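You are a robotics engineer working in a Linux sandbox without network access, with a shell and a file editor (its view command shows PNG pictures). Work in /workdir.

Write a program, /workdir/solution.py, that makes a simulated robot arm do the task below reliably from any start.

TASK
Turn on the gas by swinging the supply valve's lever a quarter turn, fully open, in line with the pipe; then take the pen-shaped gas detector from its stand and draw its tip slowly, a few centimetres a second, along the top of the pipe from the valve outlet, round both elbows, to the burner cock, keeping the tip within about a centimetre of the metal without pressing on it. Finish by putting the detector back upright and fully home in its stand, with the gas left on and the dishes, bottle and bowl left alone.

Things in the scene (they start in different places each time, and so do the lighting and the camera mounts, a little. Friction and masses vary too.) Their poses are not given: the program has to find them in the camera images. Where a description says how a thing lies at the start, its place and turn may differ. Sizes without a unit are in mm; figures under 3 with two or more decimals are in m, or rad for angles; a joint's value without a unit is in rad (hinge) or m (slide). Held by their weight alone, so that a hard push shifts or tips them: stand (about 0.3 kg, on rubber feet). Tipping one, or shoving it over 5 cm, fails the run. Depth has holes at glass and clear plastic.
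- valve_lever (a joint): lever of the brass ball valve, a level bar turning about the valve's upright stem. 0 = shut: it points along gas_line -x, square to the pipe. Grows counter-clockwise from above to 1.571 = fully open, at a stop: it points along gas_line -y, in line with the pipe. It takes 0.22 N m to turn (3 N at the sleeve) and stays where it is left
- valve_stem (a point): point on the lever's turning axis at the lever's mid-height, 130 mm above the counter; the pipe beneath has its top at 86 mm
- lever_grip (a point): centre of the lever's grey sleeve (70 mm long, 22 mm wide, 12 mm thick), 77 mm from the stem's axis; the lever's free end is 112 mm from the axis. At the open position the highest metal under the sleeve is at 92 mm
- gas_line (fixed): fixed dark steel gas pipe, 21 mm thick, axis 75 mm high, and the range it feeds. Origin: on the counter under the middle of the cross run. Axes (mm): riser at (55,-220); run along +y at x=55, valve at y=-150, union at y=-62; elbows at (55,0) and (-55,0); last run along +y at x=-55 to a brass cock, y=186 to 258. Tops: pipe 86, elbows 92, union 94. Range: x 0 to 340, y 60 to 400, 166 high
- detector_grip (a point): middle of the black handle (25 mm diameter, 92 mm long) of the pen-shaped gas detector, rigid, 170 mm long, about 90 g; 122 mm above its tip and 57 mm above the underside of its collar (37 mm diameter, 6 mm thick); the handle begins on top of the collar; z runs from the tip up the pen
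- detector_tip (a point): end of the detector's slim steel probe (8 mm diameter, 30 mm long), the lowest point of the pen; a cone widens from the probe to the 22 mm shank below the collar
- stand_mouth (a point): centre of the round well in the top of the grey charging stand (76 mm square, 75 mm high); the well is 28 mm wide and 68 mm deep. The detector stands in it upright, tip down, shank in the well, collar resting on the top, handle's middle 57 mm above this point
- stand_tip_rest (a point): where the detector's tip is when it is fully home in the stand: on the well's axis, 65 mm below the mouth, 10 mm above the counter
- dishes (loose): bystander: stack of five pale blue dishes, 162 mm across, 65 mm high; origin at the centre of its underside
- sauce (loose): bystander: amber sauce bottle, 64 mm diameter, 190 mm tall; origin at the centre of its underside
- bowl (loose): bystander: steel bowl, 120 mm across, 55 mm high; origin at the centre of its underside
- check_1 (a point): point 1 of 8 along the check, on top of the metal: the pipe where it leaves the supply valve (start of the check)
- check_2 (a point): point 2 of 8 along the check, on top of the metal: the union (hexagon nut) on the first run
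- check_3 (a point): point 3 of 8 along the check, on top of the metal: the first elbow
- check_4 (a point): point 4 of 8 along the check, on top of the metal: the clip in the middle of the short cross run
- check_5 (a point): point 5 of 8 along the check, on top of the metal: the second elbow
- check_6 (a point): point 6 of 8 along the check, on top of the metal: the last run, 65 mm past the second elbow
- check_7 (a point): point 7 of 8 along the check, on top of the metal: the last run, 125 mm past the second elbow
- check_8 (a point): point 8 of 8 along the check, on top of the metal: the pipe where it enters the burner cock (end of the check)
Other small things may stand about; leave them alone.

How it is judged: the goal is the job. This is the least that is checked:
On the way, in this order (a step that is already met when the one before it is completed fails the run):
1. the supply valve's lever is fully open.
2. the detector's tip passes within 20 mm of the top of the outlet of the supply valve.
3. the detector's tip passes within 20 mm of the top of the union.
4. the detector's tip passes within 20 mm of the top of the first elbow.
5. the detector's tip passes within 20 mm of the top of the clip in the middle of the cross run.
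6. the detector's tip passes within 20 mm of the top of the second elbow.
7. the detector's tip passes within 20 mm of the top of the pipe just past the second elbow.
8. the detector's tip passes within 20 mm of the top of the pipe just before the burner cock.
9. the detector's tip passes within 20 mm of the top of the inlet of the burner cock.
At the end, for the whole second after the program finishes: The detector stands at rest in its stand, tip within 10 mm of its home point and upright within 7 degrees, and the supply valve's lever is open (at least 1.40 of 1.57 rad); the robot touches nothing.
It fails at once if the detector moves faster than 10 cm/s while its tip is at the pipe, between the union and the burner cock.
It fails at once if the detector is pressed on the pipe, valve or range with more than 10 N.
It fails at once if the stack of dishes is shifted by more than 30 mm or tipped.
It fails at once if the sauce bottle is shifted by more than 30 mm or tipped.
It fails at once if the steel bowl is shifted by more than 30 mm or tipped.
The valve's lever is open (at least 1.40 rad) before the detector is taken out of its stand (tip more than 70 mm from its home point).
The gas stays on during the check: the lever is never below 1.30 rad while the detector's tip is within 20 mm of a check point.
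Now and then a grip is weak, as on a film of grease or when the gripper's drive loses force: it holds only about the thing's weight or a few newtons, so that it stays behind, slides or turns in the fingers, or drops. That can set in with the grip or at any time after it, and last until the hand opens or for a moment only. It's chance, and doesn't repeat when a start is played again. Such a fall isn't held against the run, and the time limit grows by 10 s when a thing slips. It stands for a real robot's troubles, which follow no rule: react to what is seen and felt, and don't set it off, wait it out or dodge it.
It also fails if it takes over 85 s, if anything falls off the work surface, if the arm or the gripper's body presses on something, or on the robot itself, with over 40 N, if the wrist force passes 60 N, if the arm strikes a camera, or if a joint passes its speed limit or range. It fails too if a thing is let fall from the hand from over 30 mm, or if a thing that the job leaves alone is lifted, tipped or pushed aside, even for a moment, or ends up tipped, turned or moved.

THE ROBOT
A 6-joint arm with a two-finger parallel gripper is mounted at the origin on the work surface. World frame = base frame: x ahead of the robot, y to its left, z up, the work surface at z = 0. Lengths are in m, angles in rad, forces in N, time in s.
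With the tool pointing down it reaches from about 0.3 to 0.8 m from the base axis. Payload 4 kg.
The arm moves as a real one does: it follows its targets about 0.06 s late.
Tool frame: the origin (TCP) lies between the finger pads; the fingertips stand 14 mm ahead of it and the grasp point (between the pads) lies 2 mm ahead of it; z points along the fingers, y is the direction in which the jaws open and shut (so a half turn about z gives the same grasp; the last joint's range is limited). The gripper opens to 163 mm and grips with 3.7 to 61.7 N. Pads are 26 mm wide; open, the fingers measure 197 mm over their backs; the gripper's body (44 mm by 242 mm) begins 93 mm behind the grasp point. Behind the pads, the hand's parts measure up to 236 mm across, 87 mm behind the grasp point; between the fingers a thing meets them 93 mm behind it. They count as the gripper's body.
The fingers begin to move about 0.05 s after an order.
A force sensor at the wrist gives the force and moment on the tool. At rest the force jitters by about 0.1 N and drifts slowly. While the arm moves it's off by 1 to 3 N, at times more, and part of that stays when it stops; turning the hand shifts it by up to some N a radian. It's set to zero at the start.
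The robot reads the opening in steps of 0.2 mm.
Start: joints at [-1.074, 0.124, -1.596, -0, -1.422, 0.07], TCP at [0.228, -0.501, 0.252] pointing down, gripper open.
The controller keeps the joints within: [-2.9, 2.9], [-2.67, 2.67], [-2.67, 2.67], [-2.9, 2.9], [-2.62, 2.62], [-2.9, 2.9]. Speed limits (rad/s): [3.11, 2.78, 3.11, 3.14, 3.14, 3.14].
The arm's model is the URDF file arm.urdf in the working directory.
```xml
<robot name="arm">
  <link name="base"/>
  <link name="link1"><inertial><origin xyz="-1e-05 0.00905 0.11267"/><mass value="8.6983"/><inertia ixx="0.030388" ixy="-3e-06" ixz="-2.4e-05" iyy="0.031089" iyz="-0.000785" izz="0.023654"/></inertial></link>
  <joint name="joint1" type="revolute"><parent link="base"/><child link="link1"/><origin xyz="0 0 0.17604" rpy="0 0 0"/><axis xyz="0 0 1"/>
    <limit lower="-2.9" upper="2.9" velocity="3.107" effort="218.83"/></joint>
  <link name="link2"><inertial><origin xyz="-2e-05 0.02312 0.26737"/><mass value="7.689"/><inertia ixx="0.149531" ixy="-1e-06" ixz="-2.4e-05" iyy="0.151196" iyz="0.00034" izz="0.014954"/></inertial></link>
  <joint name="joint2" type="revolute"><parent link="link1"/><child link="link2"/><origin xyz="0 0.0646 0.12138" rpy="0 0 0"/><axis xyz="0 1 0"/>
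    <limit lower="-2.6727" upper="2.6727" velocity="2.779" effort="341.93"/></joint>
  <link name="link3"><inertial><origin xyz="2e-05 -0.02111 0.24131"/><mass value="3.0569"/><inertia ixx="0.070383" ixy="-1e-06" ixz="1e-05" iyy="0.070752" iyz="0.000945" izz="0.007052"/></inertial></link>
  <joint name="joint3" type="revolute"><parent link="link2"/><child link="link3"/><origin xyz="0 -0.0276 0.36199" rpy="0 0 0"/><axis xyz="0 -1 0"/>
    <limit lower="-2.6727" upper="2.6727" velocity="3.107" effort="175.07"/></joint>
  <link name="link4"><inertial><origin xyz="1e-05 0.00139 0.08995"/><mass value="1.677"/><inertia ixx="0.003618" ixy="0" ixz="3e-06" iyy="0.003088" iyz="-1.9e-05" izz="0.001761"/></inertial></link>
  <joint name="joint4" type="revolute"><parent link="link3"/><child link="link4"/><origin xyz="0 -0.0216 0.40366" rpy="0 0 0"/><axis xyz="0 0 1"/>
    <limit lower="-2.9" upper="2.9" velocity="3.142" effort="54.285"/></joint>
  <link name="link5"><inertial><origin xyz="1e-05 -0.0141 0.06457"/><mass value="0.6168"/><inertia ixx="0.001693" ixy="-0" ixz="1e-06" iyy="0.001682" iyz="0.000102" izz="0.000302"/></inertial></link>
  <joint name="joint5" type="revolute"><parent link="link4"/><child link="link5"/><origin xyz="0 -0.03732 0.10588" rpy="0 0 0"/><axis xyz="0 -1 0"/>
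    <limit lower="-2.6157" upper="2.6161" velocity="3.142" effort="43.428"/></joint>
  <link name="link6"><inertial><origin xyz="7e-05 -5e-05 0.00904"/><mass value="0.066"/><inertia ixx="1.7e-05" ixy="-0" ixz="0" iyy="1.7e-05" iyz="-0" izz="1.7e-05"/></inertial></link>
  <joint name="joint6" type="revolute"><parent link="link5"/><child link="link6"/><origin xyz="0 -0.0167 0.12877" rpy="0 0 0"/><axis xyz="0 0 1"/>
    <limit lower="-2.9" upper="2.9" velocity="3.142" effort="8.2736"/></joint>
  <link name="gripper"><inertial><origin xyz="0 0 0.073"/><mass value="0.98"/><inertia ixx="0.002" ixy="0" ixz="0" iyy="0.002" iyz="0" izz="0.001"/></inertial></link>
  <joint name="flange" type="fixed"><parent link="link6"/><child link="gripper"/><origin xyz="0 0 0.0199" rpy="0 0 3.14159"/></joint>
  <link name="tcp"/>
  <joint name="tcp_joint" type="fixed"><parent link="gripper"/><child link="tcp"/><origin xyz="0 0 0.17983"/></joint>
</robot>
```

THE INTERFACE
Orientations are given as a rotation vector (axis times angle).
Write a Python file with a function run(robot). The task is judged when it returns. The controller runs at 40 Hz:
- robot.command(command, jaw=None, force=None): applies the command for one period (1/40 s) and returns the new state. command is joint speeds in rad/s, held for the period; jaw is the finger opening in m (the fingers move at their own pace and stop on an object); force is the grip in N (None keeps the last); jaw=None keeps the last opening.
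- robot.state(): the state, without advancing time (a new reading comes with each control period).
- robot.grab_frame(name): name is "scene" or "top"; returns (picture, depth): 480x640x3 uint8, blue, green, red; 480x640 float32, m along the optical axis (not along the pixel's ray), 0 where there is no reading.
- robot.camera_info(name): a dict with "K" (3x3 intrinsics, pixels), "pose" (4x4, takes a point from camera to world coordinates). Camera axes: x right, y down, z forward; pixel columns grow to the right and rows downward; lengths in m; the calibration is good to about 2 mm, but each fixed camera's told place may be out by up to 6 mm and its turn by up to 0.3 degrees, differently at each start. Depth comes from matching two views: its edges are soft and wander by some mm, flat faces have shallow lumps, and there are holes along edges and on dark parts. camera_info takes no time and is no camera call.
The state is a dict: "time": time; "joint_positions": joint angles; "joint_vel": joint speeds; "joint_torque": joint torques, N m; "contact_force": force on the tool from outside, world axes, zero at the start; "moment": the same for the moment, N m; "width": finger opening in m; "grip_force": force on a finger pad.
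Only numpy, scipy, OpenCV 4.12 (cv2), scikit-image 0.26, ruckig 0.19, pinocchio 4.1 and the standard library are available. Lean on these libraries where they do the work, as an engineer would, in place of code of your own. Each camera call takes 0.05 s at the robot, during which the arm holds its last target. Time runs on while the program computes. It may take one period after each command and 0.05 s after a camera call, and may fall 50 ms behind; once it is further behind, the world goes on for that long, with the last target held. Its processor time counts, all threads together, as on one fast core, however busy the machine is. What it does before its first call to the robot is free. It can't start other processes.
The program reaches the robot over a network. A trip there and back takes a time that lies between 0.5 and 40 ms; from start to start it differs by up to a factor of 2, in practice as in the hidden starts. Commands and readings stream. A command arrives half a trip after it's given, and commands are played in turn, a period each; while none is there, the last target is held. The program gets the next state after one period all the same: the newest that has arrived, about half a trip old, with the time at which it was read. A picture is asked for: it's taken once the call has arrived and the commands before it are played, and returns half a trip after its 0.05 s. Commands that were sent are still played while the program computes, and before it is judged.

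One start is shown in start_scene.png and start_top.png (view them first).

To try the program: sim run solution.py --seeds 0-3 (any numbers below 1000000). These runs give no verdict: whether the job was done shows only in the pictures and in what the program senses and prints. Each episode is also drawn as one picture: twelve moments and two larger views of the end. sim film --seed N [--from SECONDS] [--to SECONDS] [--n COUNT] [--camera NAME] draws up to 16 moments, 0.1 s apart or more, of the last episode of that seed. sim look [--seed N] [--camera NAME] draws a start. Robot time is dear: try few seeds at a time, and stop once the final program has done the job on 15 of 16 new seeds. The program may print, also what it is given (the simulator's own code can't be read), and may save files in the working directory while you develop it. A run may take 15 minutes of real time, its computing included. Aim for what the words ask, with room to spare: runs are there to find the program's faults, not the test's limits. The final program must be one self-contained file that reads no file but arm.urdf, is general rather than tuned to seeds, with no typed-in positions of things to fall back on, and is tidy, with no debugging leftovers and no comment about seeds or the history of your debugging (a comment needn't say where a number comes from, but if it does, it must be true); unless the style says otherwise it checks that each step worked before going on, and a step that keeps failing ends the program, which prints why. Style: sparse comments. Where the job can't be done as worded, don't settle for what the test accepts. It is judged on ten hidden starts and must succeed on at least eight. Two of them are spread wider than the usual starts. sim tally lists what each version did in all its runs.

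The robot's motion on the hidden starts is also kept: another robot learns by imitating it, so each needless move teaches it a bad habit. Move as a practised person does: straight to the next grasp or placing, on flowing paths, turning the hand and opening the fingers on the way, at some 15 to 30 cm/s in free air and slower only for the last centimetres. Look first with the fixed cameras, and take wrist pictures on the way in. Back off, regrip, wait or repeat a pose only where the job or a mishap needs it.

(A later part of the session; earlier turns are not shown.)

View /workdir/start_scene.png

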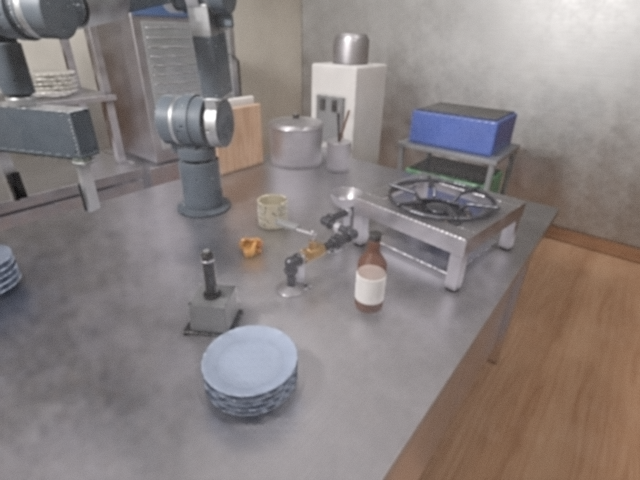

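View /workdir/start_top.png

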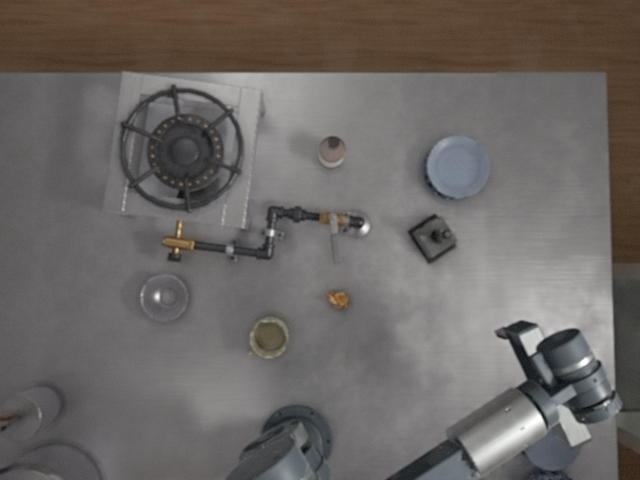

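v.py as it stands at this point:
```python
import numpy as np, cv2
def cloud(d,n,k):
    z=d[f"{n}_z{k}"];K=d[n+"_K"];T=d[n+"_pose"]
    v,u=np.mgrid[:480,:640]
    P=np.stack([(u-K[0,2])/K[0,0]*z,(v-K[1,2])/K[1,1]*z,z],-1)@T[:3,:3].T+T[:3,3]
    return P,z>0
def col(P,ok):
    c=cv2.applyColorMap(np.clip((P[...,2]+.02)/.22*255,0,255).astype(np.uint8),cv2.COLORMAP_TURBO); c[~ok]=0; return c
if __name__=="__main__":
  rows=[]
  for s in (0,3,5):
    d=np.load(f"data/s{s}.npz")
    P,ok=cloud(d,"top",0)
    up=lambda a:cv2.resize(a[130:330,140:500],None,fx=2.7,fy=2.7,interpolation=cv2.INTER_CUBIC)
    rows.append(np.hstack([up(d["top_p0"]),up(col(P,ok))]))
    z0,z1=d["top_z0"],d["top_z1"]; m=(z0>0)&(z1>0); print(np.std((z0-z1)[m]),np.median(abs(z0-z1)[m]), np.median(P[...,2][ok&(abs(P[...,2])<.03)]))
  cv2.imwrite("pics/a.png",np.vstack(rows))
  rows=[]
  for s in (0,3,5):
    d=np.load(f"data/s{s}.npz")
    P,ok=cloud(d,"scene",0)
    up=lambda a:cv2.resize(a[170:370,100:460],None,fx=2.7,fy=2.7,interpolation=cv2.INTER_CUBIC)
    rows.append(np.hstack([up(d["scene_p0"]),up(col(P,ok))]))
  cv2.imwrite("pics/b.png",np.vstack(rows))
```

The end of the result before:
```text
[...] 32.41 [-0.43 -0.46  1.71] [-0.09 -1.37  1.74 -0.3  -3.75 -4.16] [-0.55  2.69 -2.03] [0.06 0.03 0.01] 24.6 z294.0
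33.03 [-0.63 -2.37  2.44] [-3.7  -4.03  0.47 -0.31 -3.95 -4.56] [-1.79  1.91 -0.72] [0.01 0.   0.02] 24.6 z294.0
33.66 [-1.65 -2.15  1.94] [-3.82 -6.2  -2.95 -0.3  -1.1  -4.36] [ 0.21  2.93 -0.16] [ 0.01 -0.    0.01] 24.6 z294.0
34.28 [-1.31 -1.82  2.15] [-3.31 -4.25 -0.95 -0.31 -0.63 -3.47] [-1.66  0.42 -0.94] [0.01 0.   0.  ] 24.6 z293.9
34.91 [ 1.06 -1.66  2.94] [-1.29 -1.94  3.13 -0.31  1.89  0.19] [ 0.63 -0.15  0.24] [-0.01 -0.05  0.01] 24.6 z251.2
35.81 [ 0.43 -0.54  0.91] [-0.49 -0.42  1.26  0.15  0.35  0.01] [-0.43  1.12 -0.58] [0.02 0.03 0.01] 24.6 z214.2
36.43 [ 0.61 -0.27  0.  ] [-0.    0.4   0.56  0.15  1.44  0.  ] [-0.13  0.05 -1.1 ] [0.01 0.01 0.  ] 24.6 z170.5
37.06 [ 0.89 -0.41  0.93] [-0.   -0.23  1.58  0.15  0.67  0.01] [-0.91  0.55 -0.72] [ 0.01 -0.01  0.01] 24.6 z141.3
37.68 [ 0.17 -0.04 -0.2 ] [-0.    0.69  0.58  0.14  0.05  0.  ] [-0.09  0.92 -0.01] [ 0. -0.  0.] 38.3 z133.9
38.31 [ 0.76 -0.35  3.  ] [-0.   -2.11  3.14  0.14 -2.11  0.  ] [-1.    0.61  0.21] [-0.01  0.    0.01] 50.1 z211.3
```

```bash
cd /workdir; cat > ns.py <<'E'
import pickle,sys,numpy as np
np.set_printoptions(precision=3,suppress=True,linewidth=200)
for h in sys.argv[1:]:
    d=pickle.load(open(f"data/r{h}.pkl","rb")); m=dict(d["marks"])
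    X=np.array([np.r_[l[2]["contact_force"],l[2]["moment"],l[2]["grip_force"],l[2]["width"]*1e3] for l in d["log"] if m["scan"]<l[2]["time"]<m["end"]])
    print(h,"sd",X.std(0))
    for n in (1,3,6,10,14):
        D=np.array([X[k-n:k].mean(0)-X[max(0,k-70):k-16].mean(0) for k in range(30,len(X))]); print(n,D.std(0)[:3],abs(D).max(0),D[:,2].max())
E
python ns.py 63151 97526
```

```text
63151 sd [0.356 0.337 0.33  0.008 0.008 0.005 0.    0.   ]
1 [0.373 0.353 0.346] [1.156 1.029 1.328 0.032 0.044 0.018 0.002 0.   ] 1.1567370677624984
3 [0.308 0.292 0.279] [1.011 0.783 1.039 0.025 0.041 0.011 0.001 0.   ] 0.9191511186970829
6 [0.259 0.252 0.235] [0.97  0.61  0.859 0.022 0.035 0.007 0.001 0.   ] 0.7890080133240421
10 [0.224 0.22  0.201] [0.755 0.52  0.77  0.017 0.028 0.006 0.001 0.   ] 0.5492319833993198
14 [0.202 0.194 0.178] [0.657 0.502 0.655 0.016 0.022 0.005 0.    0.   ] 0.4685583809778012
97526 sd [0.324 0.32  0.298 0.007 0.006 0.006 0.    0.   ]
1 [0.341 0.339 0.324] [0.946 1.066 1.146 0.031 0.042 0.021 0.001 0.   ] 0.8140798878332404
3 [0.284 0.274 0.271] [0.755 0.799 0.947 0.024 0.037 0.011 0.001 0.   ] 0.755933363756623
6 [0.238 0.237 0.236] [0.646 0.662 0.674 0.021 0.025 0.01  0.    0.   ] 0.5695215905846969
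10 [0.202 0.211 0.212] [0.506 0.577 0.623 0.018 0.016 0.008 0.    0.   ] 0.4814544850642255
14 [0.178 0.192 0.195] [0.441 0.533 0.512 0.016 0.013 0.007 0.    0.   ] 0.436483639327396
```

```bash
cd /workdir; cat > solution.py <<'E'
"""Open the gas valve, trace the pipe with the leak detector and put the detector back."""
from collections import namedtuple
from itertools import product

import cv2
import numpy as np
import pinocchio as pin
from ruckig import InputParameter, Ruckig, Trajectory
from scipy import ndimage
from scipy.optimize import differential_evolution, least_squares
from scipy.spatial.transform import Rotation, Slerp

DT = 1 / 40
UP = np.array([0.0, 0.0, 1.0])
FAST, NEAR, SCAN = 0.28, 0.06, 0.03
ACCELERATION = 0.7
TURN_RADIUS = 0.2  # metres of path that a radian of hand turn counts as
JOINT_SPEED = 2.2
TRIES = 4

# Gas line frame.
PIPE = np.array([(55, -220), (55, 0), (-55, 0), (-55, 258)]) / 1000
DARK_RUNS = np.array([[(55, -228), (55, -200)], [(55, -112), (55, 0)], [(40, 0), (-40, 0)],
                      [(-55, 32), (-55, 84)], [(-55, 108), (-55, 180)]]) / 1000
METAL_TOP = np.array([(55, -116, 90), (55, -100, 87), (55, -92, 88), (55, -76, 94), (55, -48, 94),
                      (55, -30, 92), (55, 0, 92), (28, 0, 92), (14, 0, 89), (-14, 0, 89),
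                      (-28, 0, 92), (-55, 0, 92), (-55, 30, 92), (-55, 50, 87), (-55, 168, 87),
                      (-55, 184, 90)]) / 1000
STEM = np.array([0.055, -0.150, 0.130])
PIPE_AXIS_Z, GAP = 0.075, 0.006
LEVER_RADIUS, LEVER_WIDTH, LEVER_LENGTH, OPEN = 0.080, 0.022, 0.112, np.pi / 2

PEN_OUTLINE = np.array([(0, 4), (30, 4), (45, 11), (64, 11), (65, 18.5), (71, 18.5), (72, 12.5),
                        (170, 12.5)]) / 1000
PEN_LENGTH, PEN_WIDTH = 0.170, 0.025
HOME_Z, MOUTH_Z, CARRY_Z = 0.010, 0.075, 0.150
LEVER_GRIP, PEN_GRIP, FIRM_GRIP = 10.0, 6.0, 20.0
LEVER_JAW, PEN_JAW = 0.042, 0.048
FINGERTIP = 0.014
BASE_FLANGE_RADIUS = 0.0915

CELL, MAP_CORNER, MAP_SHAPE = 0.005, np.array([-0.2, -1.0]), (260, 380)

MODEL = pin.buildModelFromUrdf("arm.urdf")
DATA = MODEL.createData()
TCP = MODEL.getFrameId("tcp")

Leg = namedtuple("Leg", "p R speed blend", defaults=(0.0,))


class Failure(Exception):
    pass


class Lost(Exception):
    """The detector is no longer between the fingers."""


def unit(v):
    return v / np.linalg.norm(v, axis=-1, keepdims=True)


def at_height(p, z):
    return np.array([p[0], p[1], z])


def about_z(angle):
    return pin.exp3(angle * UP)


def hand_down(yaw):
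    """Hand orientation that points down, with the jaws opening along the heading yaw."""
    return about_z(yaw) @ np.array([[0.0, 1, 0], [1, 0, 0], [0, 0, -1]])


def jaw_heading(R):
    return np.arctan2(R[1, 1], R[0, 1])


def box(x, y, z, step=0.008):
    axes = [np.linspace(a, b, 2 + int((b - a) / step)) for a, b in (x, y, z)]
    return np.stack(np.meshgrid(*axes), -1).reshape(-1, 3)


class Hold(namedtuple("Hold", "reach tilt offset")):
    """Where the pen lies in the plane between the pads."""

    @property
    def direction(self):
        return np.stack([np.sin(self.tilt), 0 * self.tilt, np.cos(self.tilt)], -1)

    @property
    def tip(self):
        s, c = np.sin(self.tilt), np.cos(self.tilt)
        return np.stack([self.reach * s + self.offset * c, 0 * s, self.reach * c - self.offset * s], -1)

    def hand(self, tip, yaw):
        """Hand pose that puts the pen upright with its tip at the given point."""
        R = hand_down(yaw) @ pin.exp3(np.array([0.0, -self.tilt, 0.0]))
        return tip - R @ self.tip, R


STRAIGHT = Hold(0.124, 0.0, 0.0)
FINGERS = np.vstack([box((-0.013, 0.013), (y, y + 0.017), (-0.09, FINGERTIP), 0.005)
                     for y in (PEN_JAW / 2, -PEN_JAW / 2 - 0.017)])
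HAND_BODY = np.vstack([box((-0.022, 0.022), (-0.121, 0.121), (-0.17, -0.085), 0.015),
                       box((-0.055, 0.055), (-0.07, 0.07), (-0.39, -0.2), 0.025)])


# ---------------------------------------------------------------- motion

def forward(q):
    pin.framesForwardKinematics(MODEL, DATA, q)
    return DATA.oMf[TCP].translation.copy(), DATA.oMf[TCP].rotation.copy()


def inverse(q, p, R):
    for _ in range(3):
        here, turned = forward(q)
        J = pin.computeFrameJacobian(MODEL, DATA, q, TCP, pin.LOCAL_WORLD_ALIGNED)
        error = np.r_[p - here, pin.log3(R @ turned.T)]
        q = q + J.T @ np.linalg.solve(J @ J.T + 1e-5 * np.eye(6), error)
    return q


def flow(p, R, legs):
    """Hand poses, one per period, along the legs with their corners rounded."""
    turns = Rotation.from_matrix([R] + [leg.R for leg in legs])
    turned = np.cumsum(np.r_[0, (turns[1:] * turns[:-1].inv()).magnitude() + 1e-4]) * TURN_RADIUS
    knots = np.c_[[p] + [leg.p for leg in legs], turned]
    lengths = np.linalg.norm(np.diff(knots, axis=0), axis=1)
    heading = unit(np.diff(knots, axis=0))
    t = np.linspace(0, 1, 12)[:, None]
    path, used = [knots[:1]], 0.0
    for i, leg in enumerate(legs[:-1]):
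        share = leg.blend / (leg.blend + legs[i + 1].blend + 1e-9)
        r = used = min(leg.blend, lengths[i] - used, lengths[i + 1] * share)
        path.append(knots[i + 1] + r * (t ** 2 * heading[i + 1] - (1 - t) ** 2 * heading[i]))
    path = np.vstack(path + [knots[-1:]])
    run = np.r_[0, np.cumsum(np.linalg.norm(np.diff(path, axis=0), axis=1))]
    s, ds = np.linspace(0, run[-1], 3 + int(run[-1] / 0.001), retstep=True)
    points = np.array([np.interp(s, run, column) for column in path.T]).T

    v2 = np.array([leg.speed for leg in legs])[np.searchsorted(run[6:-7:12], s)] ** 2
    bend = np.linalg.norm(ndimage.gaussian_filter1d(np.diff(points, 2, axis=0), 2, axis=0), axis=1) / ds ** 2
    v2[1:-1] = np.minimum(v2[1:-1], 2 * ACCELERATION / (bend + 1e-9))
    v2[[0, -1]] = 0
    ramp = 2 * ACCELERATION * s
    v2 = np.minimum.accumulate(v2 - ramp) + ramp
    v = np.sqrt(np.maximum(np.minimum.accumulate((v2 + ramp)[::-1])[::-1] - ramp, 0))
    times = np.r_[0, np.cumsum(2 * ds / (v[1:] + v[:-1]))]
    ticks = np.arange(-2 * DT, times[-1] + 4 * DT, DT)
    poses = np.array([np.interp(ticks, times, column) for column in points.T]).T
    poses = ndimage.gaussian_filter1d(poses, 1.5, axis=0, mode="nearest", radius=3)
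    return list(zip(poses[:, :3], Slerp(turned, turns)(poses[:, 3].clip(0, turned[-1])).as_matrix()))


def swing(start, end, end_speed):
    """Lever angles, one per period, from rest at start to end."""
    goal, trajectory = InputParameter(1), Trajectory(1)
    goal.current_position, goal.target_position, goal.target_velocity = [start], [end], [end_speed]
    goal.max_velocity, goal.max_acceleration, goal.max_jerk = [1.2], [4.0], [30.0]
    Ruckig(1).calculate(goal, trajectory)
    return [trajectory.at_time(t)[0][0] for t in np.arange(trajectory.duration % DT, trajectory.duration - 1e-6, DT)]


class Arm:
    def __init__(self, robot):
        self.robot = robot
        self.state = robot.state()
        self.q = np.array(self.state["joint_positions"])
        self.p, self.R = forward(self.q)
        self.speeds = np.zeros(6)
        self.jaw = self.grip = None
        self.felt = []

    @property
    def width(self):
        return self.state["width"]

    @property
    def force(self):
        return np.array(self.state["contact_force"])

    def actual(self):
        return forward(np.array(self.state["joint_positions"]))

    def send(self, speeds):
        self.state = s = self.robot.command(speeds, jaw=self.jaw, force=self.grip)
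        self.q, self.speeds = self.q + speeds * DT, speeds
        self.p, self.R = forward(self.q)
        self.felt.append(np.r_[s["contact_force"], s["moment"], s["grip_force"], s["width"]])

    def step(self, p, R):
        speeds = (inverse(self.q, p, R) - self.q) / DT
        periods = 1 + int(abs(speeds).max() / JOINT_SPEED)
        for _ in range(periods):
            self.send(speeds / periods)

    def pause(self, periods):
        for _ in range(periods):
            self.send(np.zeros(6))

    def brake(self):
        for speeds in np.linspace(self.speeds, 0, 2 + int(abs(self.speeds).max() / 0.12))[1:]:
            self.send(speeds)

    def move(self, legs, stop=None):
        """Follow the legs; False if the stop condition ended the move early."""
        unloaded = self.force
        for pose in flow(self.p, self.R, legs):
            self.step(*pose)
            if stop and stop():
                self.brake()
                return False
            if np.linalg.norm(self.force - unloaded) > 25:
                raise Failure("the hand ran into something")
        return True

    def close(self, grip):
        self.jaw, self.grip = 0.0, grip
        for period in range(40):
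            self.pause(1)
            if period > 6 and np.ptp([f[7] for f in self.felt[-4:]]) < 0.0005:
                break
        return self.width

    def release(self, jaw):
        self.jaw = jaw
        for _ in range(30):
            self.pause(1)
            if self.width > jaw - 0.012:
                return
        raise Failure("the fingers do not open")

    def rehearse(self, legs, q=None):
        """Joint angles along the legs, or None where the arm cannot follow them."""
        track = [self.q if q is None else q]
        poses = flow(*forward(track[0]), legs)
        for p, R in poses[::4] + poses[-1:]:
            q = inverse(track[-1], p, R)
            if (np.linalg.norm(forward(q)[0] - p) > 0.001 or abs(q - track[-1]).max() > 0.35
                    or (abs(q) > MODEL.upperPositionLimit - [0.1, 0.1, 0.3, 0.1, 0.35, 0.1]).any()):
                return None
            track.append(q)
        return np.array(track)


class Touch:
    """Watches the wrist and the fingers for a change from the recent past."""

    def __init__(self, arm, slow):
        self.arm, self.slow, self.since = arm, slow, len(arm.felt) - 4

    def change(self, periods):
        felt = self.arm.felt
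        end = max(self.since + 4, len(felt) - periods - 6)
        return np.mean(felt[-periods:], 0) - np.mean(felt[max(self.since, end - 80):end], 0)

    def __call__(self):
        now = self.change(2)
        if np.linalg.norm(now[:3]) > 2.5 or now[6] < -2 or abs(now[7]) > 0.001:
            return True
        if not self.slow:
            return np.linalg.norm(now[3:5]) > 0.2
        settled = len(self.arm.felt) - self.since > 30
        unweighted = settled and (self.change(10)[2] > 0.68 or self.change(24)[2] > 0.55)
        return unweighted or np.linalg.norm(now[3:5]) > 0.08


# ---------------------------------------------------------------- vision

class Camera:
    def __init__(self, robot, name):
        self.robot, self.name = robot, name
        info = robot.camera_info(name)
        self.K, pose = np.array(info["K"]), np.array(info["pose"])
        self.R, self.origin = pose[:3, :3], pose[:3, 3]
        self.rays = (np.dstack([*np.mgrid[:480, :640][::-1], np.ones((480, 640))])
                     @ np.linalg.inv(self.K).T).astype(np.float32)
        self.look(3)
        self.level()
        self.background = self.depth.copy()

    def look(self, count=1):
        self.pictures, self.depths = zip(*[self.robot.grab_frame(self.name) for _ in range(count)])
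        self.depth = np.sort(self.depths, axis=0)[count // 2]

    def cloud(self, mask=True):
        mask = mask & (self.depth > 0)
        return (self.rays[mask] * self.depth[mask, None]) @ self.R.T + self.origin

    def level(self):
        """Correct the told tilt and height so that the counter comes out at z = 0."""
        P = self.cloud()[::5]
        P = P[(P[:, 0] > 0) & (P[:, 0] < 0.8) & (abs(P[:, 1]) < 0.65) & (abs(P[:, 2]) < 0.025)]
        A, keep = np.c_[P[:, :2], np.ones(len(P))], np.ones(len(P), bool)
        for _ in range(4):
            plane = np.linalg.lstsq(A[keep], P[keep, 2], rcond=None)[0]
            residual = P[:, 2] - A @ plane
            keep = abs(residual) < 2.5 * residual[keep].std()
        self.R = pin.exp3(np.array([-plane[1], plane[0], 0])) @ self.R
        self.origin[2] -= plane @ [*self.origin[:2], 1]

    def project(self, P):
        c = (P - self.origin) @ self.R @ self.K.T
        return c[..., 0] / c[..., 2], c[..., 1] / c[..., 2], c[..., 2]

    def edges(self, P, N, reach):
        """Distance from each point along its normal to the strongest dark-to-light edge."""
        t = np.arange(-reach, reach, 0.0005)
        u, v, _ = self.project(P[:, None] + t[:, None] * N[:, None])
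        grey = np.sqrt(sum(cv2.cvtColor(p, cv2.COLOR_BGR2GRAY).astype(np.float32) for p in self.pictures))
        strips = cv2.remap(grey, u.astype(np.float32), v.astype(np.float32), cv2.INTER_CUBIC)
        return t[ndimage.gaussian_filter(np.gradient(strips, axis=1), (0.8, 1.5)).argmax(1)]

    def forget(self, centre, radius, above):
        """Take a thing that is going to move out of the background."""
        P = (self.rays * self.background[..., None]) @ self.R.T + self.origin
        thing = (np.hypot(P[..., 0] - centre[0], P[..., 1] - centre[1]) < radius) & (P[..., 2] > above)
        thing = cv2.dilate(thing.astype(np.uint8), np.ones((5, 5))) > 0
        self.background[thing] = -self.origin[2] / (self.rays[thing] @ self.R[2])

    def pen_evidence(self, tips, directions, hand=None):
        """How well the last depth pictures bear out each pen pose, from -1 to 1."""
        s, across = (a.ravel() for a in np.meshgrid(np.arange(0.0015, PEN_LENGTH, 0.003), [-0.8, -0.4, 0, 0.4, 0.8]))
        radius = np.interp(s, *PEN_OUTLINE.T)
        sideways = unit(np.cross(directions, tips - self.origin))
        P = tips[:, None] - s[:, None] * directions[:, None] + (across * radius)[:, None] * sideways[:, None]
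        u, v, expected = self.project(P)
        pixel = np.rint(v).astype(int).clip(0, 479), np.rint(u).astype(int).clip(0, 639)
        expected, behind = expected - radius * np.sqrt(1 - across ** 2), self.background[pixel]
        weight = radius / radius.sum() * np.ones_like(u)
        if hand:
            local = (P - hand[0]) @ hand[1]
            weight[(local[..., 2] < FINGERTIP + 0.008) & (abs(local[..., 0]) < 0.022)] = 0
        total = 0
        for depth in self.depths:
            seen = depth[pixel]
            miss = seen - expected
            vote = ((abs(seen - behind) - abs(miss)) / 0.008).clip(-1, 1)
            vote = np.minimum(vote, 1 - (miss / 0.025) ** 2).clip(-1, 1)
            total += (weight * np.where(miss < -0.025, 0, vote)).sum(1)
        return total / len(self.depths)


def robust_solve(A, b):
    return least_squares(lambda x: A @ x - b, np.zeros(A.shape[1]), loss="cauchy", f_scale=0.0007).x


def maximise(score, centre, spread, rounds):
    centre, spread = np.array(centre), np.array(spread)
    fit = differential_evolution(lambda x: -score(x), np.c_[centre - spread, centre + spread], x0=centre, rng=0,
                                 popsize=10, maxiter=rounds, vectorized=True, updating="deferred", polish=False)
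    return fit.x, -fit.fun


def cells(P):
    ij = np.rint((P[..., :2] - MAP_CORNER) / CELL).astype(int).clip(0, np.array(MAP_SHAPE) - 1)
    return ij[..., 0], ij[..., 1]


def occupancy(P):
    grid = np.zeros(MAP_SHAPE, np.float32)
    grid[cells(P)] = 1
    return grid


def peak(score):
    ij = np.unravel_index(score.argmax(), score.shape)
    return float(score[ij]), *(MAP_CORNER + CELL * np.array(ij))


def sample_runs(runs, step):
    """Points along straight runs at the height of the pipe's axis, and their level normals."""
    points = [np.linspace(a, b, int(np.linalg.norm(b - a) / step)) for a, b in runs]
    normals = [np.tile(np.cross(unit(np.r_[p[-1] - p[0], 0]), UP), (len(p), 1)) for p in points]
    points = np.vstack(points)
    return np.c_[points, np.full(len(points), PIPE_AXIS_Z)], np.vstack(normals)


def anchor_to_base(top):
    """Shift the top camera so that the rim of the arm's own base is centred on the origin."""
    a = np.radians(np.arange(-105, 56, 2))
    N = np.c_[np.cos(a), np.sin(a), 0 * a]
    rim = top.edges(N * BASE_FLANGE_RADIUS, N, 0.014)
    shift = robust_solve(N[:, :2], rim)
    if np.median(abs(N[:, :2] @ shift - rim)) < 0.0015:
        top.origin[:2] -= shift


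def find_gas_line(top, cloud):
    grid = occupancy(cloud[abs(cloud[:, 2] - 0.083) < 0.022])
    P, N = sample_runs(zip(PIPE, PIPE[1:]), CELL)
    matches = []
    for yaw in np.radians(np.arange(-75, 76, 3)):
        kernel = np.zeros((121, 121), np.float32)
        for offset, weight in ((0, 1), (0.028, -0.5), (-0.028, -0.5)):
            ij = np.rint((P + offset * N) @ about_z(yaw).T / CELL).astype(int) + 60
            np.add.at(kernel, (ij[:, 0], ij[:, 1]), weight / len(P))
        matches.append((*peak(cv2.filter2D(grid, -1, kernel, borderType=cv2.BORDER_CONSTANT)), yaw))
    score, *pose = max(matches)
    if score < 0.55:
        raise Failure("the gas line is not in the top view")
    P, N = sample_runs(DARK_RUNS, 0.002)
    for reach in (0.012, 0.008, 0.008):
        R = about_z(pose[2])
        centres, normals = P @ R.T + at_height(pose, 0), N @ R.T
        left, right = (top.edges(centres + 0.013 * n, n, reach) for n in (normals, -normals))
        pose = pose + robust_solve(np.c_[normals[:, :2], np.cross(P, N)[:, 2]], (left - right) / 2)
    return at_height(pose, 0), pose[2]


def find_standing_pen(cloud):
    r = np.hypot(*np.mgrid[-16:17, -16:17]) * CELL

    def share(low, high, ring):
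        grid = occupancy(cloud[(cloud[:, 2] > low) & (cloud[:, 2] < high)])
        return cv2.filter2D(grid, -1, (ring / ring.sum()).astype(np.float32))

    score, *centre = peak(share(0.063, 0.087, (r > 0.018) & (r < 0.036)) + share(0.146, 0.19, r < 0.011)
                          - 2 * share(0.04, 0.2, (r > 0.06) & (r < 0.075)))
    cap = near(cloud, centre, 0.025, 0.15, 0.2)
    if score < 1.1 or len(cap) < 15:
        raise Failure("the detector in its stand is not in the top view")
    return at_height(cap.mean(0), HOME_Z)


def near(cloud, centre, radius, low, high):
    P = cloud[(cloud[:, 2] > low) & (cloud[:, 2] < high)]
    return P[np.hypot(*(P[:, :2] - centre[:2]).T) < radius]


def handle_axis(camera, guess):
    """Axis of a handle that stands near the guess, from the side of it that the camera sees."""
    P = near(camera.cloud(), guess, 0.028, 0.105, 0.165)
    if len(P) < 60:
        return None
    return np.median(P[:, :2], 0) + 0.009 * unit(guess[:2] - camera.origin[:2])


# ---------------------------------------------------------------- the job

class Job:
    def __init__(self, robot):
        self.top, self.side = Camera(robot, "top"), Camera(robot, "scene")
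        anchor_to_base(self.top)
        cloud = self.top.cloud()
        self.origin, self.yaw = find_gas_line(self.top, cloud)
        self.stem = self.on_line(STEM)
        self.home = find_standing_pen(cloud)
        axis = handle_axis(self.side, self.home)
        if axis is not None:
            self.side.origin[:2] += self.home[:2] - axis
        self.lever = self.lever_angle(cloud)
        if self.lever is None:
            raise Failure("the valve's lever is not in the top view")
        for camera in (self.top, self.side):
            camera.forget(self.home, 0.03, MOUTH_Z + 0.015)
            camera.forget(self.stem, LEVER_LENGTH + 0.008, 0.118)
        self.heights = self.height_map(cloud)
        self.arm = Arm(robot)
        self.parking = self.arm.p, self.arm.R
        self.hold, self.heading = STRAIGHT, None
        self.route = self.on_line(METAL_TOP + GAP * UP)

    def on_line(self, P):
        return P @ about_z(self.yaw).T + self.origin

    def along_lever(self, angle):
        return -about_z(self.yaw + angle)[:, 0]

    def lever_angle(self, cloud):
        P = near(cloud, self.stem, LEVER_LENGTH, 0.122, 0.146) - self.stem
        P = P[np.hypot(P[:, 0], P[:, 1]) > 0.05]
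        angles = np.arctan2(P @ self.along_lever(OPEN), P @ self.along_lever(0))
        angles = angles[(angles > -0.3) & (angles < OPEN + 0.3)]
        return angles[abs(angles - np.median(angles)) < 0.3].mean() if len(angles) > 25 else None

    def height_map(self, cloud):
        """Heights of what the hand must avoid once the lever is open and the pen is out."""
        lever = np.hypot(*(cloud - self.stem)[:, :2].T) < LEVER_LENGTH + 0.012
        lever &= ((cloud - self.stem) @ self.along_lever(0) > 0.022) & (abs((cloud - self.stem) @ self.along_lever(
            self.lever + OPEN)) < 0.025)
        P = cloud[~lever & (cloud[:, 2] > 0.014) & (cloud[:, 2] < 0.21)]
        pen = np.hypot(*(P - self.home)[:, :2].T) < 0.04
        P[pen, 2] = np.minimum(P[pen, 2], MOUTH_Z)
        P = np.vstack([P, self.on_line(STEM + box((-0.011, 0.011), (-LEVER_LENGTH, 0.011), (0.006, 0.01), 0.003))])
        heights = np.zeros(MAP_SHAPE, np.float32)
        np.maximum.at(heights, cells(P), P[:, 2])
        heights = cv2.medianBlur(heights, 3)
        # Of the glass bottle only the cap gives depth, so whatever is that tall is widened.
        tall = np.where(heights > 0.18, heights, 0)
        return np.maximum(heights, cv2.dilate(tall, cv2.getStructuringElement(cv2.MORPH_ELLIPSE, (9, 9))))

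    def clearance(self, P):
        return (P[:, 2] - self.heights[cells(P)]).min()

    def safe_height(self, a, b, radius):
        a = np.linspace(a, b, 80)
        ring = box((-radius, radius), (-radius, radius), (0, 0), CELL)
        return self.heights[cells(a[:, None] + ring[np.linalg.norm(ring, axis=1) <= radius])].max() + 0.025

    def travel(self, p, R, floor=0.0):
        """Legs that take the empty hand up, across and down to p."""
        arm = self.arm
        z = max(floor, self.safe_height(arm.p, p, 0.05) + FINGERTIP)
        legs = [Leg(at_height(arm.p, z), arm.R, FAST, 0.05)] if arm.p[2] < z - 0.01 else []
        if p[2] > z - 0.01:
            return legs + [Leg(p, R, FAST)]
        return legs + [Leg(at_height(p, z), R, FAST, 0.04), Leg(p + 0.012 * UP, R, FAST), Leg(p, R, NEAR)]

    def easiest(self, plans, what):
        """The plan that the arm can follow with the least joint travel."""
        tracks = [(self.arm.rehearse(legs), legs) for legs in plans]
        tracks = [(abs(np.diff(q, axis=0)).sum(), legs) for q, legs in tracks if q is not None]
        if not tracks:
            raise Failure(f"the arm cannot reach {what}")
        return min(tracks, key=lambda pair: pair[0])[1]

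    def park(self):
        """Take the open hand out of the cameras' way and look."""
        self.arm.jaw = PEN_JAW
        self.arm.move(self.easiest([self.travel(self.parking[0], about_z(turn) @ self.parking[1], 0.26)
                                    for turn in (0, np.pi)], "a place out of the cameras' way"))
        self.top.look(3)
        self.side.look(3)

    # ------------------------------------------------------------ valve

    def lever_pose(self, angle, flip):
        return self.stem + LEVER_RADIUS * self.along_lever(angle), hand_down(self.yaw + angle + flip)

    def open_valve(self):
        arm = self.arm
        for _ in range(TRIES):
            arm.jaw = LEVER_JAW
            plans = [self.travel(*self.lever_pose(self.lever, flip), 0.225) for flip in (OPEN, -OPEN)]
            legs = self.easiest([legs + [Leg(*self.lever_pose(OPEN, flip), FAST)]
                                 for legs, flip in zip(plans, (OPEN, -OPEN))], "the lever")[:-1]
            unloaded = arm.force
            if arm.move(legs, lambda: arm.force[2] - unloaded[2] > 8) and self.turn_lever():
                return
            self.park()
            angle = self.lever_angle(self.top.cloud())
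            self.lever = self.lever if angle is None else angle
        raise Failure("the lever does not reach its open stop")

    def turn_lever(self):
        """Grip the sleeve and swing it until the stop is felt, yielding radially and vertically."""
        arm = self.arm
        flip = jaw_heading(arm.R) - self.yaw - self.lever
        give = np.zeros(3)
        for _ in range(TRIES):
            unloaded = np.mean(arm.felt[-3:], 0)
            if abs(arm.close(LEVER_GRIP) - LEVER_WIDTH) > 0.006:
                break
            creep, slow_from = 0.25, max(OPEN - 0.03, self.lever + 0.02)
            for angle in swing(self.lever, slow_from, creep) + list(np.arange(slow_from, OPEN + 0.2, creep * DT)):
                load, out = np.mean(arm.felt[-2:], 0) - unloaded, self.along_lever(angle)
                give += 0.0004 * DT * ((load[:3] @ out) * out + 0.5 * load[2] * UP)
                p, R = self.lever_pose(angle, flip)
                arm.step(p + give, R)
                resistance = -(load[5] + LEVER_RADIUS * np.cross(out, load[:3])[2])
                if resistance > (0.7 if angle > OPEN - 0.08 else 2.0) or abs(arm.width - LEVER_WIDTH) > 0.007:
                    break
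            arm.brake()
            lag = (arm.width - LEVER_WIDTH) / 2 / LEVER_RADIUS
            arm.release(max(LEVER_JAW, arm.width + 0.014))
            if abs(lag) < 0.03:
                return resistance > 0.7 and angle > OPEN - 0.08
            if lag < 0:
                break
            print("the lever stayed behind in the fingers; gripping it again")
            self.lever = min(angle - lag, OPEN)
            p, R = self.lever_pose(self.lever, flip)
            arm.move([Leg(p + give, R, NEAR)])
        arm.release(LEVER_JAW)
        return False

    # ------------------------------------------------------------ detector

    def empty(self):
        return self.arm.width < PEN_WIDTH / 2

    def carry(self, legs, stop=None):
        done = self.arm.move(legs, lambda: self.empty() or (stop and stop()))
        if self.empty():
            raise Lost
        return done

    def tip(self):
        return self.arm.p + self.arm.R @ self.hold.tip

    def tip_leg(self, tip, speed, blend=0.0):
        return Leg(*self.hold.hand(tip, self.heading), speed, blend)

    def rise(self, dz, speed=NEAR):
        return Leg(self.arm.p + dz * UP, self.arm.R, speed)

    def legs_over(self, goal):
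        """Legs that bring the pen upright to the goal from above, slowly while it is still low."""
        arm, tip = self.arm, self.tip()
        z = max(CARRY_Z, goal[2] + 0.02, self.safe_height(tip, goal, 0.035))
        legs = []
        if tip[2] < z - 0.005:
            slowly = 0.012 if np.linalg.norm(tip - self.home) < 0.02 else max(0.13 - tip[2], 0.001)
            legs = [self.rise(min(slowly, z - tip[2] - 0.002), 0.07),
                    Leg(arm.p + (z - tip[2]) * UP, arm.R, FAST, min(0.06, z - max(0.1, tip[2] + slowly)))]
        return legs + [self.tip_leg(at_height(goal, z), FAST, 0.06), self.tip_leg(goal, FAST)]

    def take(self):
        arm = self.arm
        self.hold = STRAIGHT
        for _ in range(TRIES):
            arm.jaw = PEN_JAW
            plans = [self.travel(*STRAIGHT.hand(self.home, self.yaw + flip), 0.23) for flip in (0, np.pi)]
            unloaded = arm.force
            reached = arm.move(self.easiest(plans, "the detector"), lambda: arm.force[2] - unloaded[2] > 8)
            if reached and abs(arm.close(PEN_GRIP) - PEN_WIDTH) < 0.004:
                self.heading = jaw_heading(arm.R)
                return
            arm.release(PEN_JAW)
            self.park()
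            self.home = find_standing_pen(self.top.cloud())
        raise Failure("the fingers do not close on the detector's handle")

    def check_hold(self, frames=1):
        """Look at the pen in the fingers and update the hold; True if it has shifted."""
        arm = self.arm
        arm.pause(3)
        if self.empty():
            raise Lost
        self.side.look(frames)
        p, R = hand = arm.actual()

        def score(x):
            hold = Hold(*x)
            return self.side.pen_evidence(p + hold.tip @ R.T, hold.direction @ R.T, hand)

        centre = [0.145, self.hold.tilt, 0.0]
        best, evidence = maximise(lambda x: score(x), centre, [0.04, 0.6, 0.012], 10 + 5 * frames)
        found = Hold(*best)
        if evidence < 0.08 or np.linalg.norm(found.tip - self.hold.tip) < (0.008 if frames == 1 else 0.005):
            return False
        if frames == 1:
            return self.check_hold(3)
        self.hold = found
        return True

    def secure(self):
        """Lift a pen that has slid onto the pipe; while it stays behind, stand it up and grip anew."""
        arm = self.arm
        for _ in range(TRIES):
            arm.grip, rest = FIRM_GRIP, self.tip()
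            self.carry([self.rise(0.016)])
            self.check_hold(3)
            if self.tip()[2] > rest[2] + 0.008:
                return
            print("the detector stays behind; gripping it again")
            arm.grip = PEN_GRIP
            upright = Hold(STRAIGHT.reach, 0.0, 0.0)
            unloaded = arm.force
            if self.carry([Leg(*upright.hand(self.tip(), self.heading), 0.04)], lambda: arm.force[2] - unloaded[2] > 3):
                self.hold = upright
                arm.jaw = PEN_WIDTH + 0.009
                arm.pause(4)
                arm.close(FIRM_GRIP)
            self.check_hold(3)
        raise Failure("the detector keeps slipping")

    def rewind(self, route, distance):
        """What is left of the route from a little before the tip."""
        run = np.r_[0, np.cumsum(np.linalg.norm(np.diff(route, axis=0), axis=1))]
        s = np.arange(0, run[-1], 0.001)
        points = np.array([np.interp(s, run, column) for column in route.T]).T
        i = max(0, np.linalg.norm((points - self.tip())[:, :2], axis=1).argmin() - int(distance / 0.001))
        return np.vstack([points[i], route[run > s[i] + 1e-4]])

    def trace(self):
        """Draw the tip along the route; False if the hold has become too crooked for that."""
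        arm, route, mishaps = self.arm, self.route, 0
        self.carry(self.legs_over(route[0] + 0.045 * UP))
        if self.check_hold():
            print("the detector has shifted in the fingers")
            arm.grip = FIRM_GRIP
        while abs(self.hold.tilt) < 0.5:
            start = self.route[0]
            legs = [self.tip_leg(start + 0.012 * UP, NEAR, 0.01)] if self.tip()[2] > start[2] + 0.025 else []
            legs += [self.tip_leg(point, SCAN, 0.004) for point in self.route]
            fast, slow = Touch(arm, False), Touch(arm, True)
            try:
                if self.carry(legs, lambda: slow() if self.tip()[2] < 0.103 else fast()):
                    self.route = None
                    return True
                pressed = np.linalg.norm(fast.change(2)[:3]) > 2
                shifted = self.check_hold()
                self.route = self.rewind(route, 0.02 if shifted or pressed else 0.0)
                if shifted or pressed:
                    print("the detector's tip has met the pipe")
                    self.secure()
                    route = route + 0.0015 * UP
                    self.route = self.route + 0.0015 * UP
            except Lost:
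                self.route = self.rewind(route, 0.05)
                raise
            mishaps += 1
            if mishaps > 3 * TRIES:
                raise Failure("the detector's tip keeps meeting the pipe")
        return False

    def put_back(self):
        arm = self.arm
        above = at_height(self.home, MOUTH_Z + 0.012)
        if abs(self.hold.tilt) < 0.5:
            approach = self.legs_over(above)
        else:
            approach = self.legs_upright(above)
            self.carry(approach)
            self.heading, approach = jaw_heading(arm.R), []
            self.check_hold(3)
        aim = self.home.copy()
        for _ in range(2 * TRIES):
            unloaded = arm.force
            overshoot = 0.001 if self.hold is STRAIGHT else 0.008
            legs = approach or [self.tip_leg(at_height(aim, self.tip()[2]), NEAR, 0.003)]
            legs += [self.tip_leg(aim + 0.01 * UP, NEAR + 0.02), self.tip_leg(aim - overshoot * UP, 0.03)]
            self.carry(legs, lambda: self.tip()[2] < above[2] + 0.03 and arm.force[2] - unloaded[2] > 3.5)
            push, approach = arm.force - unloaded, []
            if self.tip()[2] < HOME_Z + 0.012:
                break
            self.carry([self.rise(max(0.01, above[2] + 0.03 - self.tip()[2]))])
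            if not self.check_hold(3):
                aim[:2] = self.well_centre() if self.tip()[2] > MOUTH_Z + 0.1 else aim[:2] + 0.003 * unit(push[:2])
        else:
            raise Failure("the detector does not go into its stand")
        arm.release(PEN_JAW)
        back = arm.p - 0.07 * arm.R[:, 2]
        if abs(self.hold.tilt) < 0.5:
            arm.move([Leg(back - 0.015 * arm.R[:, 2], arm.R, FAST)])
        else:
            arm.move([Leg(back, arm.R, FAST, 0.03), Leg(at_height(back, 0.27), arm.R, FAST, 0.05),
                      Leg(at_height(self.home, 0.27), hand_down(self.heading), FAST)])

    def is_home(self):
        self.side.look()
        P = near(self.side.cloud(), self.home, 0.022, 0.1, 0.195)
        return len(P) > 60 and abs(np.percentile(P[:, 2], 97) - HOME_Z - PEN_LENGTH + 0.003) < 0.009


def run(robot):
    try:
        job = Job(robot)
        job.open_valve()
        job.take()
        job.trace()
        job.put_back()
        print(job.is_home())
    except Failure as reason:
        print(f"stopped: {reason}")
E
cat > off.py <<'E'
import numpy as np,pickle,time,solution as S
np.set_printoptions(precision=4,suppress=True,linewidth=200)
class Fake:
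    def __init__(s,frames,info): s.f=frames; s.info=info; s.i={"top":0,"scene":0}
    def camera_info(s,n): return s.info[n]
    def grab_frame(s,n): s.i[n]+=1; return s.f[n][(s.i[n]-1)%len(s.f[n])]
    def state(s): return dict(joint_positions=np.array([-1.0737,.1239,-1.597,0,-1.4218,.0703]),contact_force=np.zeros(3),width=.163)
def seed(k):
    d=np.load(f"data/s{k}.npz"); return Fake({n:[(d[f"{n}_p{k}"],d[f"{n}_z{k}"]) for k in range(3)] for n in("top","scene")},{n:dict(K=d[n+"_K"],pose=d[n+"_pose"]) for n in("top","scene")})
def recd(h):
    d=pickle.load(open(f"data/r{h}.pkl","rb")); return d,Fake({n:[f[2] for f in d["frames"][:6] if f[0]==n] for n in("top","scene")},d["info"])
if __name__=="__main__":
  import cv2
  H=[]
  for k in range(12):
    f=seed(k); t=time.process_time(); j=S.Job(f); t=time.process_time()-t
    print(k,j.origin,round(j.yaw,4),round(j.lever,3),j.home,(j.top.origin-f.info["top"]["pose"][:3,3])*1e3,(j.side.origin-f.info["scene"]["pose"][:3,3])*1e3,round(t,2))
    H.append(cv2.applyColorMap((j.heights[::-1,::-1][30:210,70:330]/.21*255).astype(np.uint8),cv2.COLORMAP_TURBO))
  cv2.imwrite("pics/a.png",cv2.resize(np.vstack([np.hstack(H[i:i+3]) for i in(0,3,6,9)]),None,fx=2,fy=2,interpolation=0))
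  for h in (63151,97526):
    d,f=recd(h); j=S.Job(f)
    for k in (9,10,12,13,15,16,18,19):
        n,s,fr=d["frames"][k]; j.side.depths=[fr[1]]; p,R=hand=S.forward(s["joint_positions"])
        sc=lambda x:j.side.pen_evidence(p+S.Hold(*x).tip@R.T,S.Hold(*x).direction@R.T,hand)
        t=time.process_time(); x,e=S.maximise(sc,[.145,0,0],[.04,.6,.012],15); t=time.process_time()-t
        x2,e2=S.maximise(sc,[.145,0,0],[.04,.6,.012],60)
        print(h,k,x,round(e,3),x2,round(e2,3),S.Hold(*x2).tip,sc(np.array([[.124,.131,.14],[0,0,0],[0,0,0.]])),round(t,3))
E
OMP_NUM_THREADS=1 python off.py
```

View /workdir/pics/a.png

```text
0 [0.5125 0.0323 0.    ] -0.2459 0.215 [ 0.425  -0.3179  0.01  ] [-6.7065 -0.2319 -0.0979] [-4.188   2.9345 -2.6674] 0.55
1 [0.5867 0.1525 0.    ] 0.1064 0.088 [ 0.5853 -0.3474  0.01  ] [ 3.2631 -1.8819  1.697 ] [-0.5604  5.2526  3.7111] 0.53
2 [0.6223 0.0451 0.    ] -0.2141 0.074 [ 0.4277 -0.3087  0.01  ] [-1.9821  1.9035  4.1666] [2.065  2.9697 3.4721] 0.53
3 [0.5685 0.105  0.    ] -0.0359 -0.028 [ 0.5233 -0.4126  0.01  ] [-1.8716  1.5053  1.4662] [ 1.9744 -0.771   1.109 ] 0.6
4 [ 0.5652 -0.0348  0.    ] -0.2286 0.183 [ 0.3984 -0.352   0.01  ] [ 0.6114 -3.6751  1.971 ] [-0.9178  0.85   -2.5309] 0.52
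5 [0.6383 0.0243 0.    ] -0.1467 0.034 [ 0.4491 -0.4581  0.01  ] [-1.9486 -0.6809  7.6497] [-6.96    4.2465 -2.3242] 0.71
6 [0.5404 0.0285 0.    ] -0.1116 0.283 [ 0.4469 -0.3814  0.01  ] [ 3.7991 -1.5956 -1.8504] [ 1.6004  3.1941 -0.4207] 0.51
7 [0.4825 0.0495 0.    ] -0.1654 0.095 [ 0.5129 -0.4182  0.01  ] [ 1.848   3.1177 -0.9548] [-4.6199  2.4104  0.2303] 0.52
8 [0.593  0.1744 0.    ] 0.037 0.198 [ 0.398  -0.4741  0.01  ] [-1.7549  1.3041 -3.7824] [-10.5845   0.1171  -0.0691] 0.54
9 [0.5631 0.0827 0.    ] 0.0353 0.214 [ 0.4173 -0.3807  0.01  ] [-5.4665 -2.3706  2.2981] [ 0.2004  2.7745 -1.1804] 0.54
10 [ 0.5108 -0.0266  0.    ] -0.2249 0.137 [ 0.3815 -0.2758  0.01  ] [-4.7899  3.9131 -6.1595] [-0.4138 -4.2683  0.8821] 0.54
11 [0.6262 0.0188 0.    ] -0.2397 0.04 [ 0.5098 -0.4644  0.01  ] [ 4.0717  0.7317 -2.9288] [0.2585 8.6719 1.886 ] 0.6
63151 9 [ 0.1245  0.0886 -0.0004] 0.305 [ 0.1256  0.0903 -0.0008] 0.316 [0.0105 0.     0.1252] [0.2162 0.1963 0.1047] 0.019
63151 10 [0.1205 0.0794 0.0003] 0.314 [ 0.1232  0.0872 -0.0005] 0.335 [0.0103 0.     0.1228] [0.2663 0.2293 0.1551] 0.018
63151 12 [0.1263 0.0546 0.0019] 0.357 [0.1258 0.0216 0.0041] 0.364 [0.0068 0.     0.1257] [0.3019 0.2473 0.2077] 0.019
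63151 13 [0.1231 0.0269 0.0028] 0.329 [0.1227 0.0197 0.0038] 0.336 [0.0062 0.     0.1226] [0.2628 0.2318 0.1828] 0.017
63151 15 [0.1789 0.1153 0.0026] 0.246 [0.1275 0.0864 0.0037] 0.283 [0.0147 0.     0.1267] [0.1603 0.1516 0.1417] 0.017
63151 16 [ 0.1395  0.2031 -0.0058] 0.274 [ 0.1822  0.2223 -0.0066] 0.29 [0.0338 0.     0.1791] [0.2281 0.2036 0.1877] 0.018
63151 18 [0.1239 0.0045 0.0009] 0.346 [0.1235 0.0074 0.0005] 0.349 [0.0015 0.     0.1235] [0.3046 0.2882 0.2578] 0.018
63151 19 [0.1239 0.0194 0.0007] 0.351 [0.1209 0.0201 0.0005] 0.354 [0.0029 0.     0.1209] [0.3101 0.3049 0.2595] 0.018
97526 9 [0.1114 0.0336 0.0046] 0.247 [ 0.1102 -0.0623  0.008 ] 0.257 [ 0.0011 -0.      0.1105] [0.2035 0.1867 0.0903] 0.018
97526 10 [0.1243 0.0395 0.0051] 0.26 [0.1215 0.0457 0.0043] 0.267 [0.0099 0.     0.1212] [0.2011 0.1826 0.1502] 0.022
97526 12 [ 0.1251 -0.0432  0.0109] 0.284 [ 0.1242 -0.0511  0.011 ] 0.29 [ 0.0046 -0.      0.1246] [0.239  0.2172 0.1966] 0.021
97526 13 [ 0.1136 -0.127   0.0086] 0.304 [ 0.1179 -0.1123  0.0089] 0.319 [-0.0044 -0.      0.1182] [0.2466 0.2358 0.1951] 0.022
97526 15 [ 0.1255 -0.0001  0.0105] 0.222 [0.1288 0.0015 0.0112] 0.227 [0.0114 0.     0.1288] [0.1544 0.1339 0.1095] 0.026
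97526 16 [ 0.1367  0.3246 -0.0108] 0.232 [ 0.1376  0.3113 -0.0095] 0.238 [0.0331 0.     0.1339] [0.1443 0.1128 0.0962] 0.019
97526 18 [ 0.1169 -0.0295  0.0063] 0.341 [ 0.1166 -0.0251  0.0057] 0.347 [ 0.0028 -0.      0.1167] [0.2675 0.2635 0.208 ] 0.021
97526 19 [ 0.1223 -0.0304  0.0059] 0.357 [ 0.1229 -0.0015  0.0033] 0.369 [ 0.0032 -0.      0.1229] [0.3202 0.2973 0.2496] 0.018
```

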